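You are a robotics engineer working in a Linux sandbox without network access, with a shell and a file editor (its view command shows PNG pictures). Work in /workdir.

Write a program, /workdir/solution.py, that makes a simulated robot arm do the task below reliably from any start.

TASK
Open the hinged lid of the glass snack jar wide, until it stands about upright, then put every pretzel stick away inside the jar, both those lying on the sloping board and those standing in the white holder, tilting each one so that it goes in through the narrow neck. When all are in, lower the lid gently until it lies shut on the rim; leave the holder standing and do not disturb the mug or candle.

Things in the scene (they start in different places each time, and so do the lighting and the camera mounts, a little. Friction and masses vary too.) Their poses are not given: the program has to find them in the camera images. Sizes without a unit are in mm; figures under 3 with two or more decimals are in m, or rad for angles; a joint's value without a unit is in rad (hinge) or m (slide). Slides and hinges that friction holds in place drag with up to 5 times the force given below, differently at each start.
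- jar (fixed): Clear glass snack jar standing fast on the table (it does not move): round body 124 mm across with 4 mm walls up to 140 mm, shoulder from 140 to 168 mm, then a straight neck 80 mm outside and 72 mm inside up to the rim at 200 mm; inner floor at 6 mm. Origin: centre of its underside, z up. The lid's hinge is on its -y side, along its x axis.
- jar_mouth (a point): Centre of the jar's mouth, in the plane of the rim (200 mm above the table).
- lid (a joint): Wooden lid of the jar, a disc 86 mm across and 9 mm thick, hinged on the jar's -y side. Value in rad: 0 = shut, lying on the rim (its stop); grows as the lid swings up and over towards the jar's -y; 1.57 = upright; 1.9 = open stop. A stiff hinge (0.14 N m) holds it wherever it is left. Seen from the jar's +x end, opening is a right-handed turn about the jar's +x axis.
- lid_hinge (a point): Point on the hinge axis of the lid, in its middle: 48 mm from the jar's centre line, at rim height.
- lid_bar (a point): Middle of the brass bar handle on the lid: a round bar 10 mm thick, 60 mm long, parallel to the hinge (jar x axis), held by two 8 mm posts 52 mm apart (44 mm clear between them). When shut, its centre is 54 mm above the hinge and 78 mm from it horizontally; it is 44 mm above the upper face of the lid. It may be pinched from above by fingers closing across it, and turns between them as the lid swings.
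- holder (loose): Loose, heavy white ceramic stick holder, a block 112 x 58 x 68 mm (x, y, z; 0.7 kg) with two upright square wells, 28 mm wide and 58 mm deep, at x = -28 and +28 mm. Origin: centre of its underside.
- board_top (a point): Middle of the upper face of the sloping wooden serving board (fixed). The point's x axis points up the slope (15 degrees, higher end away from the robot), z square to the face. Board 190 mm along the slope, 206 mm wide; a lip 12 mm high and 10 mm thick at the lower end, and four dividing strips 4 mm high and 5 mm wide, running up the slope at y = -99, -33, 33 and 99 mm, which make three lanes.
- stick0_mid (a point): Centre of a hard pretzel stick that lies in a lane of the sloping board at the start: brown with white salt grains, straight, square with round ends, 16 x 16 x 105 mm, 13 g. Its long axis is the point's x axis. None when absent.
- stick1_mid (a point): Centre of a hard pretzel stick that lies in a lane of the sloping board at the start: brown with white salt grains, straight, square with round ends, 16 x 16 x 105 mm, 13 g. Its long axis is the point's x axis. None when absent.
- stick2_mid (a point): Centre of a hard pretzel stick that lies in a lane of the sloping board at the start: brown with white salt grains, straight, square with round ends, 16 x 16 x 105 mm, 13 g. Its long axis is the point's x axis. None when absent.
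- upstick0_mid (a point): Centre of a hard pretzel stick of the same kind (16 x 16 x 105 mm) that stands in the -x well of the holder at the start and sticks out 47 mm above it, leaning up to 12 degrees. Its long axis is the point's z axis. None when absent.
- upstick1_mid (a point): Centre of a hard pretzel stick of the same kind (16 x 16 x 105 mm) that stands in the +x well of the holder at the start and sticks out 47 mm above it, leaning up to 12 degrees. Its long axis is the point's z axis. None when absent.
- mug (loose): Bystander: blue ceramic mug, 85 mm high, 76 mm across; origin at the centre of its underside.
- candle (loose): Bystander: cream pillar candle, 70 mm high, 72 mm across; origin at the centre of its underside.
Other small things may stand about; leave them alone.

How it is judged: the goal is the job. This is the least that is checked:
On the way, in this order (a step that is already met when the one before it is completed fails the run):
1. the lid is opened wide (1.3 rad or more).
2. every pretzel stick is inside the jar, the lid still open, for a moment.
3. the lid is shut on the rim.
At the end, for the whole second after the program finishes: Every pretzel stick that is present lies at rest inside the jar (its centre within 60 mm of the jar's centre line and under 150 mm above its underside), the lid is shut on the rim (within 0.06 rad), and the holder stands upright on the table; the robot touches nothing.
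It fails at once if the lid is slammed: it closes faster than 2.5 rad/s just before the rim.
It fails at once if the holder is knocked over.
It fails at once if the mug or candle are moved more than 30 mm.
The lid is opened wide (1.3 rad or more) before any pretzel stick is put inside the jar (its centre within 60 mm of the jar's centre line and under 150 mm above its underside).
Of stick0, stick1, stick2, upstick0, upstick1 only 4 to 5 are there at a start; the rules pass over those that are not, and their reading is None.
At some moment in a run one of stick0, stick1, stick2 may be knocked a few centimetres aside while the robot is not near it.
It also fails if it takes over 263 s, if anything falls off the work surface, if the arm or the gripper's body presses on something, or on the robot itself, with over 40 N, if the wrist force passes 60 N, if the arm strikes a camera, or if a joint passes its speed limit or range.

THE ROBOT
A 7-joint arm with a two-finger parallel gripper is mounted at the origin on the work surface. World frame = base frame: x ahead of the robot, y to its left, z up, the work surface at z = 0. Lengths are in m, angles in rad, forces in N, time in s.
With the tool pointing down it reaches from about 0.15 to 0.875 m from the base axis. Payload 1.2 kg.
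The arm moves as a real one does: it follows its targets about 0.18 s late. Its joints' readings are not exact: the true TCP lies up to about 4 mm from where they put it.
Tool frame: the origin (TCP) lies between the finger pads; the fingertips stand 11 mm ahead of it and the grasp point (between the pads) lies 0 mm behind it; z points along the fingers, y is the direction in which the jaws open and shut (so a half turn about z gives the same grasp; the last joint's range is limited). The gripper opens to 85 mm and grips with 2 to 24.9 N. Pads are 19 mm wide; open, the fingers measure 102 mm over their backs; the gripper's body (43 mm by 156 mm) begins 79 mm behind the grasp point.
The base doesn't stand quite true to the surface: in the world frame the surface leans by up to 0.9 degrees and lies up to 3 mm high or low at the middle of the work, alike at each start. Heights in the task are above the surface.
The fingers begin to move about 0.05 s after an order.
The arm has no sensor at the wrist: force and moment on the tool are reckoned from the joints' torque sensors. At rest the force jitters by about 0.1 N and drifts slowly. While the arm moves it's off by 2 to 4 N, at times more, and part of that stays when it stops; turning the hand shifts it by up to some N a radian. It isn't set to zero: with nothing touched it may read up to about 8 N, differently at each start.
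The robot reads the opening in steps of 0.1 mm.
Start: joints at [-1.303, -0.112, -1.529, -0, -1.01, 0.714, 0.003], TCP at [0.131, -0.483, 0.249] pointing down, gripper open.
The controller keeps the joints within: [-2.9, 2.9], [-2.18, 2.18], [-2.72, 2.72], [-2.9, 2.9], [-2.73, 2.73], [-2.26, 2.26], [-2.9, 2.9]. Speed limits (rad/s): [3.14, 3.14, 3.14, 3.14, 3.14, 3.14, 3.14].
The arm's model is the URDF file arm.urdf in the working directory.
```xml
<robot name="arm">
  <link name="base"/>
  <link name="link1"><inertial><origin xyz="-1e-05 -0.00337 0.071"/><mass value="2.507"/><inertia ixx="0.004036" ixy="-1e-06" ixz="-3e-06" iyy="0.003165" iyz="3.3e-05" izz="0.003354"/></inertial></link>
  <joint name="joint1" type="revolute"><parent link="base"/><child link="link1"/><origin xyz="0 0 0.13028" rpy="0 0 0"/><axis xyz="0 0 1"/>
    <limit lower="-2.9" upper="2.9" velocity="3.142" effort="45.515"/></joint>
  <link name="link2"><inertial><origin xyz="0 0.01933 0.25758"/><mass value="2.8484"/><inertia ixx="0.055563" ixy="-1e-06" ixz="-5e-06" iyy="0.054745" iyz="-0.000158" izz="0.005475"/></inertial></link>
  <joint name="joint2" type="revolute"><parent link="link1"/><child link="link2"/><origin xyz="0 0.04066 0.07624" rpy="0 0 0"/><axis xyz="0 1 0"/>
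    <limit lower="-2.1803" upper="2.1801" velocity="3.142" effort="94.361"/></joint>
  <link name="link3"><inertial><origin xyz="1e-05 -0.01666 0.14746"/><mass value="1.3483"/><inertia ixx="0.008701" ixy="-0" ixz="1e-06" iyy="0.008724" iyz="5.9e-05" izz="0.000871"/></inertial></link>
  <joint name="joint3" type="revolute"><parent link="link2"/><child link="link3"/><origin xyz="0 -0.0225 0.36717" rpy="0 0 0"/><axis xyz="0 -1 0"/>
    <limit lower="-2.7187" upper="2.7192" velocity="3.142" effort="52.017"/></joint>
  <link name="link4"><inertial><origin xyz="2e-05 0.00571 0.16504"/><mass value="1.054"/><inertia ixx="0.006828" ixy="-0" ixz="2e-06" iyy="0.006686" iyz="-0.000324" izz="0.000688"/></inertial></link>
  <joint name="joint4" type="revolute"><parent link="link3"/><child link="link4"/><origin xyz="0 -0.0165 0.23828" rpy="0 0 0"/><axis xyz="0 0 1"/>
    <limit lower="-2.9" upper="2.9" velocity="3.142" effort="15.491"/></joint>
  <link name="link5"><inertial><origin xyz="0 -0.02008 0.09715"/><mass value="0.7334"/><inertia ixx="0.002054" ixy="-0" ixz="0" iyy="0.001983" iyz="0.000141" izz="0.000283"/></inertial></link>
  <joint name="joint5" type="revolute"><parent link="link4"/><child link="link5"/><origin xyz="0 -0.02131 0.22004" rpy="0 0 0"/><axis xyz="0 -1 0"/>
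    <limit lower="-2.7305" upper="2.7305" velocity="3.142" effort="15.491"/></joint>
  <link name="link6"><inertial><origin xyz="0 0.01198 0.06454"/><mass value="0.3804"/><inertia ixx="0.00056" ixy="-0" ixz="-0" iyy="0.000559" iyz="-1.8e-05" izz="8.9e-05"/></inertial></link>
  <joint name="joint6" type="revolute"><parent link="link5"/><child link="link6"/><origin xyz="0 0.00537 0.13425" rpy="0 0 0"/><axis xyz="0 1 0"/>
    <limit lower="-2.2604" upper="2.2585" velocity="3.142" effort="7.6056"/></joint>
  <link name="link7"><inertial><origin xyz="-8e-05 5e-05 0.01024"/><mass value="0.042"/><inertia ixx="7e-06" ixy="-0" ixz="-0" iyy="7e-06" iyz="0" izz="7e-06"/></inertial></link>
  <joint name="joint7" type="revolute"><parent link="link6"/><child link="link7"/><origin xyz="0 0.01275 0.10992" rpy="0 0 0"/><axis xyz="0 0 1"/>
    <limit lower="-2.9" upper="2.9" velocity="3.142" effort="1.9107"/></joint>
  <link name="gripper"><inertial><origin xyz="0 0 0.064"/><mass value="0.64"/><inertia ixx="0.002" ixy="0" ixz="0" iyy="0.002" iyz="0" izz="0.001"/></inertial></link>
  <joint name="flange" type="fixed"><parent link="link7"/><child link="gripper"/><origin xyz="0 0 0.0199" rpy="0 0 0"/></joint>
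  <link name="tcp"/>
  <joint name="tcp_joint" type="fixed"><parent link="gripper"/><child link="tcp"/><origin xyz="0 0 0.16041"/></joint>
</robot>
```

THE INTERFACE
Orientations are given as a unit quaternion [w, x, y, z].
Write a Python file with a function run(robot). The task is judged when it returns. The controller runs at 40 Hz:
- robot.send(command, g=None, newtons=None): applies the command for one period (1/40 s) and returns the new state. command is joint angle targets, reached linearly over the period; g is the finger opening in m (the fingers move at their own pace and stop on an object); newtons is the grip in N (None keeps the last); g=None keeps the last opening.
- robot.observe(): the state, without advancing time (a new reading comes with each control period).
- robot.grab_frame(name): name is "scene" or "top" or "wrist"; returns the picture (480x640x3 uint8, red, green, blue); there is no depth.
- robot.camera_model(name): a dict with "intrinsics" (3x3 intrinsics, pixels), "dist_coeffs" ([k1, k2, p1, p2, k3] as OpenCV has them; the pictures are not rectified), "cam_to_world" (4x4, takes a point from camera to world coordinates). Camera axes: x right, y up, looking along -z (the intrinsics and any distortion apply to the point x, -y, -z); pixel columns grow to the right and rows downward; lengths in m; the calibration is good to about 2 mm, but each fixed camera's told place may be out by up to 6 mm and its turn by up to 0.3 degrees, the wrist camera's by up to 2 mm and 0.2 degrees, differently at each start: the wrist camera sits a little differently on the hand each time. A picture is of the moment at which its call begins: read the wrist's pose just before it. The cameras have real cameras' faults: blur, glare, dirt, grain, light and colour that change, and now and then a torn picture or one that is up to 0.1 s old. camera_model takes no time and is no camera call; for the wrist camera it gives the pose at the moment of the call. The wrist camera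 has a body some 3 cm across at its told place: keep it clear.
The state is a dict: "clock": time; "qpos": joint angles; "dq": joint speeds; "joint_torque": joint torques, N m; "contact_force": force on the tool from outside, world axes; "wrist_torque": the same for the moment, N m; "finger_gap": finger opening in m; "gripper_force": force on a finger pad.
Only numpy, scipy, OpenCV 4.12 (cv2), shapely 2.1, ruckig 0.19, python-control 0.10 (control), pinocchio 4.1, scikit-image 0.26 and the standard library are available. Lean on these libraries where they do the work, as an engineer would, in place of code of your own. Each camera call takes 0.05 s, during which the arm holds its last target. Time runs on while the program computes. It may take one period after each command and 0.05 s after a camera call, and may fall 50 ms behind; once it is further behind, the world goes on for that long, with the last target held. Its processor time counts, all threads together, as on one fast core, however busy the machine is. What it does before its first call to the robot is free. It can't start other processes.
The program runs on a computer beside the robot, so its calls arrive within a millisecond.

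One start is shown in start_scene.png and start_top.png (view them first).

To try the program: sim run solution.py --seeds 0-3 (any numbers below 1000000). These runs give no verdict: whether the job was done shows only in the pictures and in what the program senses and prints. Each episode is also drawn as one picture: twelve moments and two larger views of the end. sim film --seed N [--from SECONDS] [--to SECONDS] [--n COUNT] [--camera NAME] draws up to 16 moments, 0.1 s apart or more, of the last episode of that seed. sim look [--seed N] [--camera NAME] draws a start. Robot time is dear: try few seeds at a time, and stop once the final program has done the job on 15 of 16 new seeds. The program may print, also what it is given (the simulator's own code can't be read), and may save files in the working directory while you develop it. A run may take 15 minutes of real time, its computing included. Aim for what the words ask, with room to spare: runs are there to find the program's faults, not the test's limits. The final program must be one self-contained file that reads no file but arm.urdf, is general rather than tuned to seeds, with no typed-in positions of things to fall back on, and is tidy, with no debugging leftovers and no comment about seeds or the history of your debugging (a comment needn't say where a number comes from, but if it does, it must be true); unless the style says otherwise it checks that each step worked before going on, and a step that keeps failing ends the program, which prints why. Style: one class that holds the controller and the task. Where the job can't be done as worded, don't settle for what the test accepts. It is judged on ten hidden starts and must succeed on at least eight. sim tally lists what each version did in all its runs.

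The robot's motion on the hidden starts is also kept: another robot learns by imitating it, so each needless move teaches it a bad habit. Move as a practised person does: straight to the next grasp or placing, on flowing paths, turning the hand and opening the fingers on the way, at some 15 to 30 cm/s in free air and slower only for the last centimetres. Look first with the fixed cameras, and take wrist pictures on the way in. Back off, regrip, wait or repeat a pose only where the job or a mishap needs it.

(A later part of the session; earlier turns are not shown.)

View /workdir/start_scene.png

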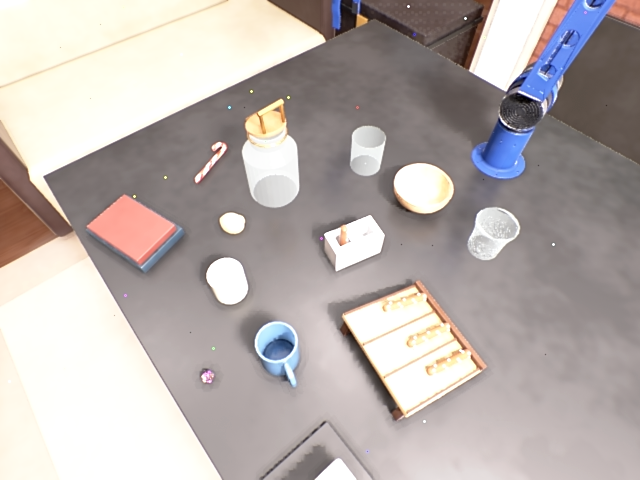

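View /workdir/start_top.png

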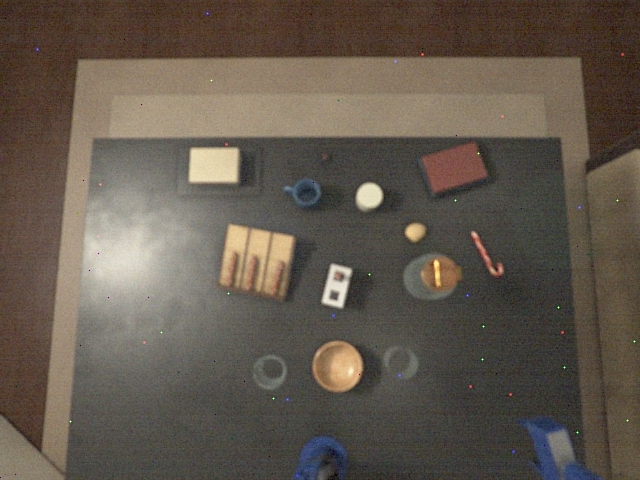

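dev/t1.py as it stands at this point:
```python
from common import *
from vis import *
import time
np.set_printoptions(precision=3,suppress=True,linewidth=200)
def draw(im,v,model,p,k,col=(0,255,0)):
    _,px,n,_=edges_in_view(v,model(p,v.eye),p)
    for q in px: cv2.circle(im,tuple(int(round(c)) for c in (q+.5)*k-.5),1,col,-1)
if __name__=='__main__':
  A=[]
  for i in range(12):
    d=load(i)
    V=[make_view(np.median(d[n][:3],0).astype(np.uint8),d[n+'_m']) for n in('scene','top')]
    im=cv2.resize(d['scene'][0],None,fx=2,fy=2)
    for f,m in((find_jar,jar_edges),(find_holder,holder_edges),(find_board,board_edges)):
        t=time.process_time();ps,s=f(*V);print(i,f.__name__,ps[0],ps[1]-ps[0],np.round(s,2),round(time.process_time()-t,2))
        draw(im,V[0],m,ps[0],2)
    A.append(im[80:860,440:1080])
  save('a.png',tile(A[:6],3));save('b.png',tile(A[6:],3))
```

```bash
cd /workdir/dev; cat > t2.py <<'E'
from t1 import *
np.set_printoptions(precision=4,suppress=True,linewidth=200)
for tag,model,sig,f in(('jar',jar_edges,[.01,.01,.01,.1,.2],'a'),('holder',holder_edges,[.01,.01,.01,.1],'b'),('board',board_edges,[.01,.01,.01,.1],'c')):
    A=[]
    for i in range(4):
        d=pickle.load(open(f'../data/w{i}.pkl','rb'));P=[p for p in d['pics'] if p[0]==tag]
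        print(tag,i,d[tag])
        for k,(_,st,m,im) in enumerate(P):
            t=time.process_time()
            v=make_view(im,m);p=best_shift(v,model,d[tag],.015,.0025,3)[0]
            p,a=fit_edges(v,model,d[tag],sig,(12,8,5,4,3),p)
            print('   ',k,v.eye,p,round(a,2),round(time.process_time()-t,3))
        im=cv2.resize(im,None,fx=1.5,fy=1.5);draw(im,v,model,p,1.5,(0,200,0));A.append(im)
    save(f+'.png',tile(A,2))
E
OMP_NUM_THREADS=1 python t2.py
```

View /workdir/pics/a.png

View /workdir/pics/c.png

```text
jar 0 [ 0.535  -0.053  -0.0001 -0.4133  0.1524]
    0 [ 0.511  -0.1898  0.4881] [ 0.54   -0.0455  0.0045 -0.3441  0.1284] 0.37 0.028
    1 [ 0.5474 -0.1454  0.4991] [ 0.5394 -0.0471  0.0062 -0.3527  0.0044] 0.42 0.026
    2 [ 0.5805 -0.1074  0.505 ] [ 0.5399 -0.0471 -0.0011 -0.3693  0.2643] 0.45 0.02
    3 [ 0.6057 -0.077   0.4946] [ 0.5405 -0.0464  0.0051 -0.3959  0.1294] 0.49 0.018
    4 [ 0.6225 -0.0658  0.446 ] [ 0.5408 -0.0466 -0.0007 -0.3399  0.1695] 0.45 0.014
    5 [ 0.6226 -0.0649  0.4459] [ 0.5409 -0.0467  0.0006 -0.3823  0.1853] 0.45 0.015
jar 1 [ 0.5108 -0.2867 -0.0019  0.3882  0.3051]
    0 [ 0.4581 -0.3581  0.4789] [ 0.5087 -0.2798 -0.0013  0.2953  0.2718] 0.35 0.02
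    1 [ 0.4974 -0.3198  0.4938] [ 0.508  -0.2801 -0.0033  0.39    0.3328] 0.48 0.023
    2 [ 0.5316 -0.2872  0.5063] [ 0.509  -0.2795 -0.0016  0.3604  0.2836] 0.39 0.028
    3 [ 0.5638 -0.2533  0.5009] [ 0.5083 -0.2807  0.0005  0.445   0.2568] 0.39 0.026
    4 [ 0.5817 -0.2421  0.4538] [ 0.508  -0.2811 -0.0009  0.3635  0.3302] 0.55 0.036
    5 [ 0.5814 -0.2427  0.4538] [ 0.5079 -0.2811 -0.0009  0.3651  0.3302] 0.55 0.029
jar 2 [ 0.5004 -0.0461 -0.0004 -0.3896  0.1469]
    0 [ 0.4853 -0.1833  0.4874] [ 0.5016 -0.0446  0.0022 -0.3191  0.063 ] 0.32 0.025
    1 [ 0.5164 -0.1412  0.4975] [ 0.5016 -0.045  -0.0001 -0.3119  0.0619] 0.55 0.02
    2 [ 0.5465 -0.1031  0.504 ] [ 0.5017 -0.0458  0.0021 -0.3239  0.1033] 0.48 0.023
    3 [ 0.5731 -0.0675  0.4929] [ 0.5022 -0.0454 -0.0004 -0.3292  0.1666] 0.54 0.018
    4 [ 0.5883 -0.0562  0.4452] [ 0.5021 -0.0456 -0.0023 -0.3286  0.1877] 0.59 0.019
    5 [ 0.5884 -0.0554  0.4451] [ 0.5021 -0.0457 -0.003  -0.3357  0.1901] 0.58 0.019
jar 3 [ 0.4854 -0.2894  0.0004  0.0717  0.2797]
    0 [ 0.432  -0.3816  0.4764] [ 0.4887 -0.2804  0.0045  0.0593  0.2784] 0.38 0.02
    1 [ 0.4736 -0.3457  0.4921] [ 0.4876 -0.2808 -0.0004  0.057   0.2232] 0.52 0.017
    2 [ 0.5157 -0.3096  0.5064] [ 0.4877 -0.2807  0.0021  0.09    0.3062] 0.43 0.015
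    3 [ 0.548  -0.2796  0.5017] [ 0.4876 -0.281  -0.0002  0.0675  0.276 ] 0.47 0.014
    4 [ 0.5673 -0.2674  0.4543] [ 0.4873 -0.2815  0.0001  0.0733  0.2815] 0.54 0.015
    5 [ 0.567  -0.2679  0.4542] [ 0.4873 -0.2815  0.0003  0.0808  0.2817] 0.55 0.016
holder 0 [ 0.5524 -0.2734  0.      0.2209]
    0 [ 0.634  -0.2481  0.4315] [ 0.558  -0.2645  0.0066  0.2344] 0.46 0.011
    1 [ 0.6342 -0.2489  0.3993] [ 0.5585 -0.2649  0.007   0.2358] 0.46 0.01
    2 [ 0.6335 -0.249   0.3708] [ 0.5589 -0.2651  0.0076  0.2368] 0.48 0.01
    3 [ 0.6328 -0.2489  0.3423] [ 0.5591 -0.2654  0.0075  0.2358] 0.53 0.01
    4 [ 0.6333 -0.2493  0.291 ] [ 0.5589 -0.2663  0.0044  0.2502] 0.46 0.01
    5 [ 0.6333 -0.2493  0.291 ] [ 0.5593 -0.2662  0.0054  0.2469] 0.48 0.011
holder 1 [ 0.5336 -0.0206 -0.     -0.0919]
    0 [ 0.6192 -0.0197  0.4307] [ 0.5284 -0.0188  0.0018 -0.0805] 0.86 0.015
    1 [ 0.6189 -0.0202  0.4   ] [ 0.5285 -0.0188  0.0017 -0.0854] 0.87 0.01
    2 [ 0.618  -0.0243  0.3707] [ 0.5283 -0.0184 -0.     -0.0834] 0.87 0.013
    3 [ 0.6174 -0.0241  0.342 ] [ 0.5284 -0.0184  0.0004 -0.0867] 0.82 0.009
    4 [ 0.6181 -0.0223  0.291 ] [ 0.5284 -0.0192 -0.0006 -0.0818] 0.76 0.013
    5 [ 0.618  -0.0223  0.2909] [ 0.5284 -0.0192 -0.0006 -0.082 ] 0.76 0.012
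holder 2 [ 0.5389 -0.2682  0.     -0.4391]
    0 [ 0.6183 -0.2974  0.4356] [ 0.5369 -0.2716  0.0019 -0.4377] 0.71 0.011
    1 [ 0.6187 -0.2984  0.4021] [ 0.537  -0.2717  0.002  -0.4391] 0.8 0.01
    2 [ 0.618  -0.2986  0.3733] [ 0.537  -0.2718  0.0028 -0.4315] 0.75 0.01
    3 [ 0.6173 -0.2984  0.3449] [ 0.5369 -0.2716  0.0018 -0.4405] 0.81 0.01
    4 [ 0.6178 -0.2987  0.2912] [ 0.5372 -0.2715  0.0011 -0.4395] 0.7 0.011
    5 [ 0.6178 -0.2987  0.2911] [ 0.5371 -0.2715  0.001  -0.44  ] 0.7 0.01
holder 3 [ 0.4882 -0.0493  0.     -0.3421]
    0 [ 0.5702 -0.0695  0.4324] [ 0.4866 -0.0481  0.0025 -0.3363] 0.72 0.01
    1 [ 0.5703 -0.0698  0.4013] [ 0.4866 -0.0481  0.002  -0.3321] 0.79 0.01
    2 [ 0.5693 -0.0737  0.3713] [ 0.4865 -0.0481  0.0013 -0.3321] 0.83 0.01
    3 [ 0.569  -0.0736  0.3422] [ 0.4866 -0.0482  0.0012 -0.3334] 0.84 0.01
    4 [ 0.5696 -0.0717  0.291 ] [ 0.4867 -0.0487  0.001  -0.3306] 0.71 0.013
    5 [ 0.5696 -0.0717  0.291 ] [ 0.4867 -0.0488  0.0007 -0.3315] 0.71 0.012
board 0 [0.5682 0.2365 0.0494 0.2107]
    0 [0.7237 0.278  0.3612] [0.5647 0.2367 0.0426 0.2238] 0.81 0.013
    1 [0.7368 0.2794 0.3191] [0.5743 0.2374 0.053  0.2187] 0.58 0.012
    2 [0.7394 0.2767 0.283 ] [0.5699 0.2374 0.0433 0.2205] 0.72 0.01
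    3 [0.7311 0.2745 0.245 ] [0.5694 0.2375 0.0422 0.2213] 0.71 0.011
    4 [0.708  0.2723 0.2014] [0.5695 0.2369 0.0419 0.2205] 0.51 0.012
    5 [0.7079 0.2724 0.2014] [0.5696 0.2371 0.0423 0.2212] 0.58 0.013
board 1 [ 0.5024  0.2362  0.0419 -0.1018]
    0 [0.663  0.2293 0.3539] [ 0.4973  0.2381  0.0431 -0.0951] 0.79 0.012
    1 [0.6763 0.2237 0.3086] [ 0.4991  0.2377  0.043  -0.0971] 0.83 0.01
    2 [0.6776 0.2219 0.2731] [ 0.4975  0.2375  0.0431 -0.0959] 0.83 0.014
    3 [0.6685 0.2236 0.2371] [ 0.4973  0.2374  0.0428 -0.0962] 0.81 0.014
    4 [0.6463 0.2277 0.1941] [ 0.4973  0.237   0.0428 -0.0955] 0.68 0.018
    5 [0.6463 0.2277 0.194 ] [ 0.4973  0.2371  0.0428 -0.0958] 0.68 0.013
board 2 [ 0.5481  0.2273  0.041  -0.0424]
    0 [0.7093 0.2278 0.3533] [ 0.5417  0.2219  0.04   -0.0306] 0.52 0.019
    1 [0.7222 0.2254 0.3079] [ 0.5477  0.2227  0.041  -0.0355] 0.5 0.018
    2 [0.7238 0.2228 0.2723] [ 0.5454  0.2221  0.0399 -0.0338] 0.48 0.02
    3 [0.715  0.2235 0.2354] [ 0.5455  0.2221  0.0405 -0.0358] 0.45 0.016
    4 [0.6924 0.2271 0.193 ] [ 0.5457  0.2222  0.0407 -0.0362] 0.5 0.016
    5 [0.6923 0.2272 0.193 ] [ 0.5456  0.2222  0.0406 -0.0362] 0.52 0.018
board 3 [ 0.5075  0.2135  0.0444 -0.042 ]
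    0 [0.6697 0.2162 0.354 ] [ 0.4988  0.2121  0.0412 -0.0357] 0.61 0.018
    1 [0.6808 0.2147 0.3153] [ 0.5075  0.2125  0.049  -0.0378] 0.47 0.017
    2 [0.6831 0.2116 0.2795] [ 0.5051  0.2144  0.0443 -0.0338] 0.66 0.021
    3 [0.6748 0.2111 0.242 ] [ 0.5026  0.2112  0.0382 -0.0329] 0.54 0.019
    4 [0.6516 0.2135 0.1965] [ 0.5045  0.2133  0.0425 -0.0313] 0.61 0.017
    5 [0.6516 0.2135 0.1965] [ 0.5045  0.2133  0.0425 -0.0312] 0.59 0.015
```

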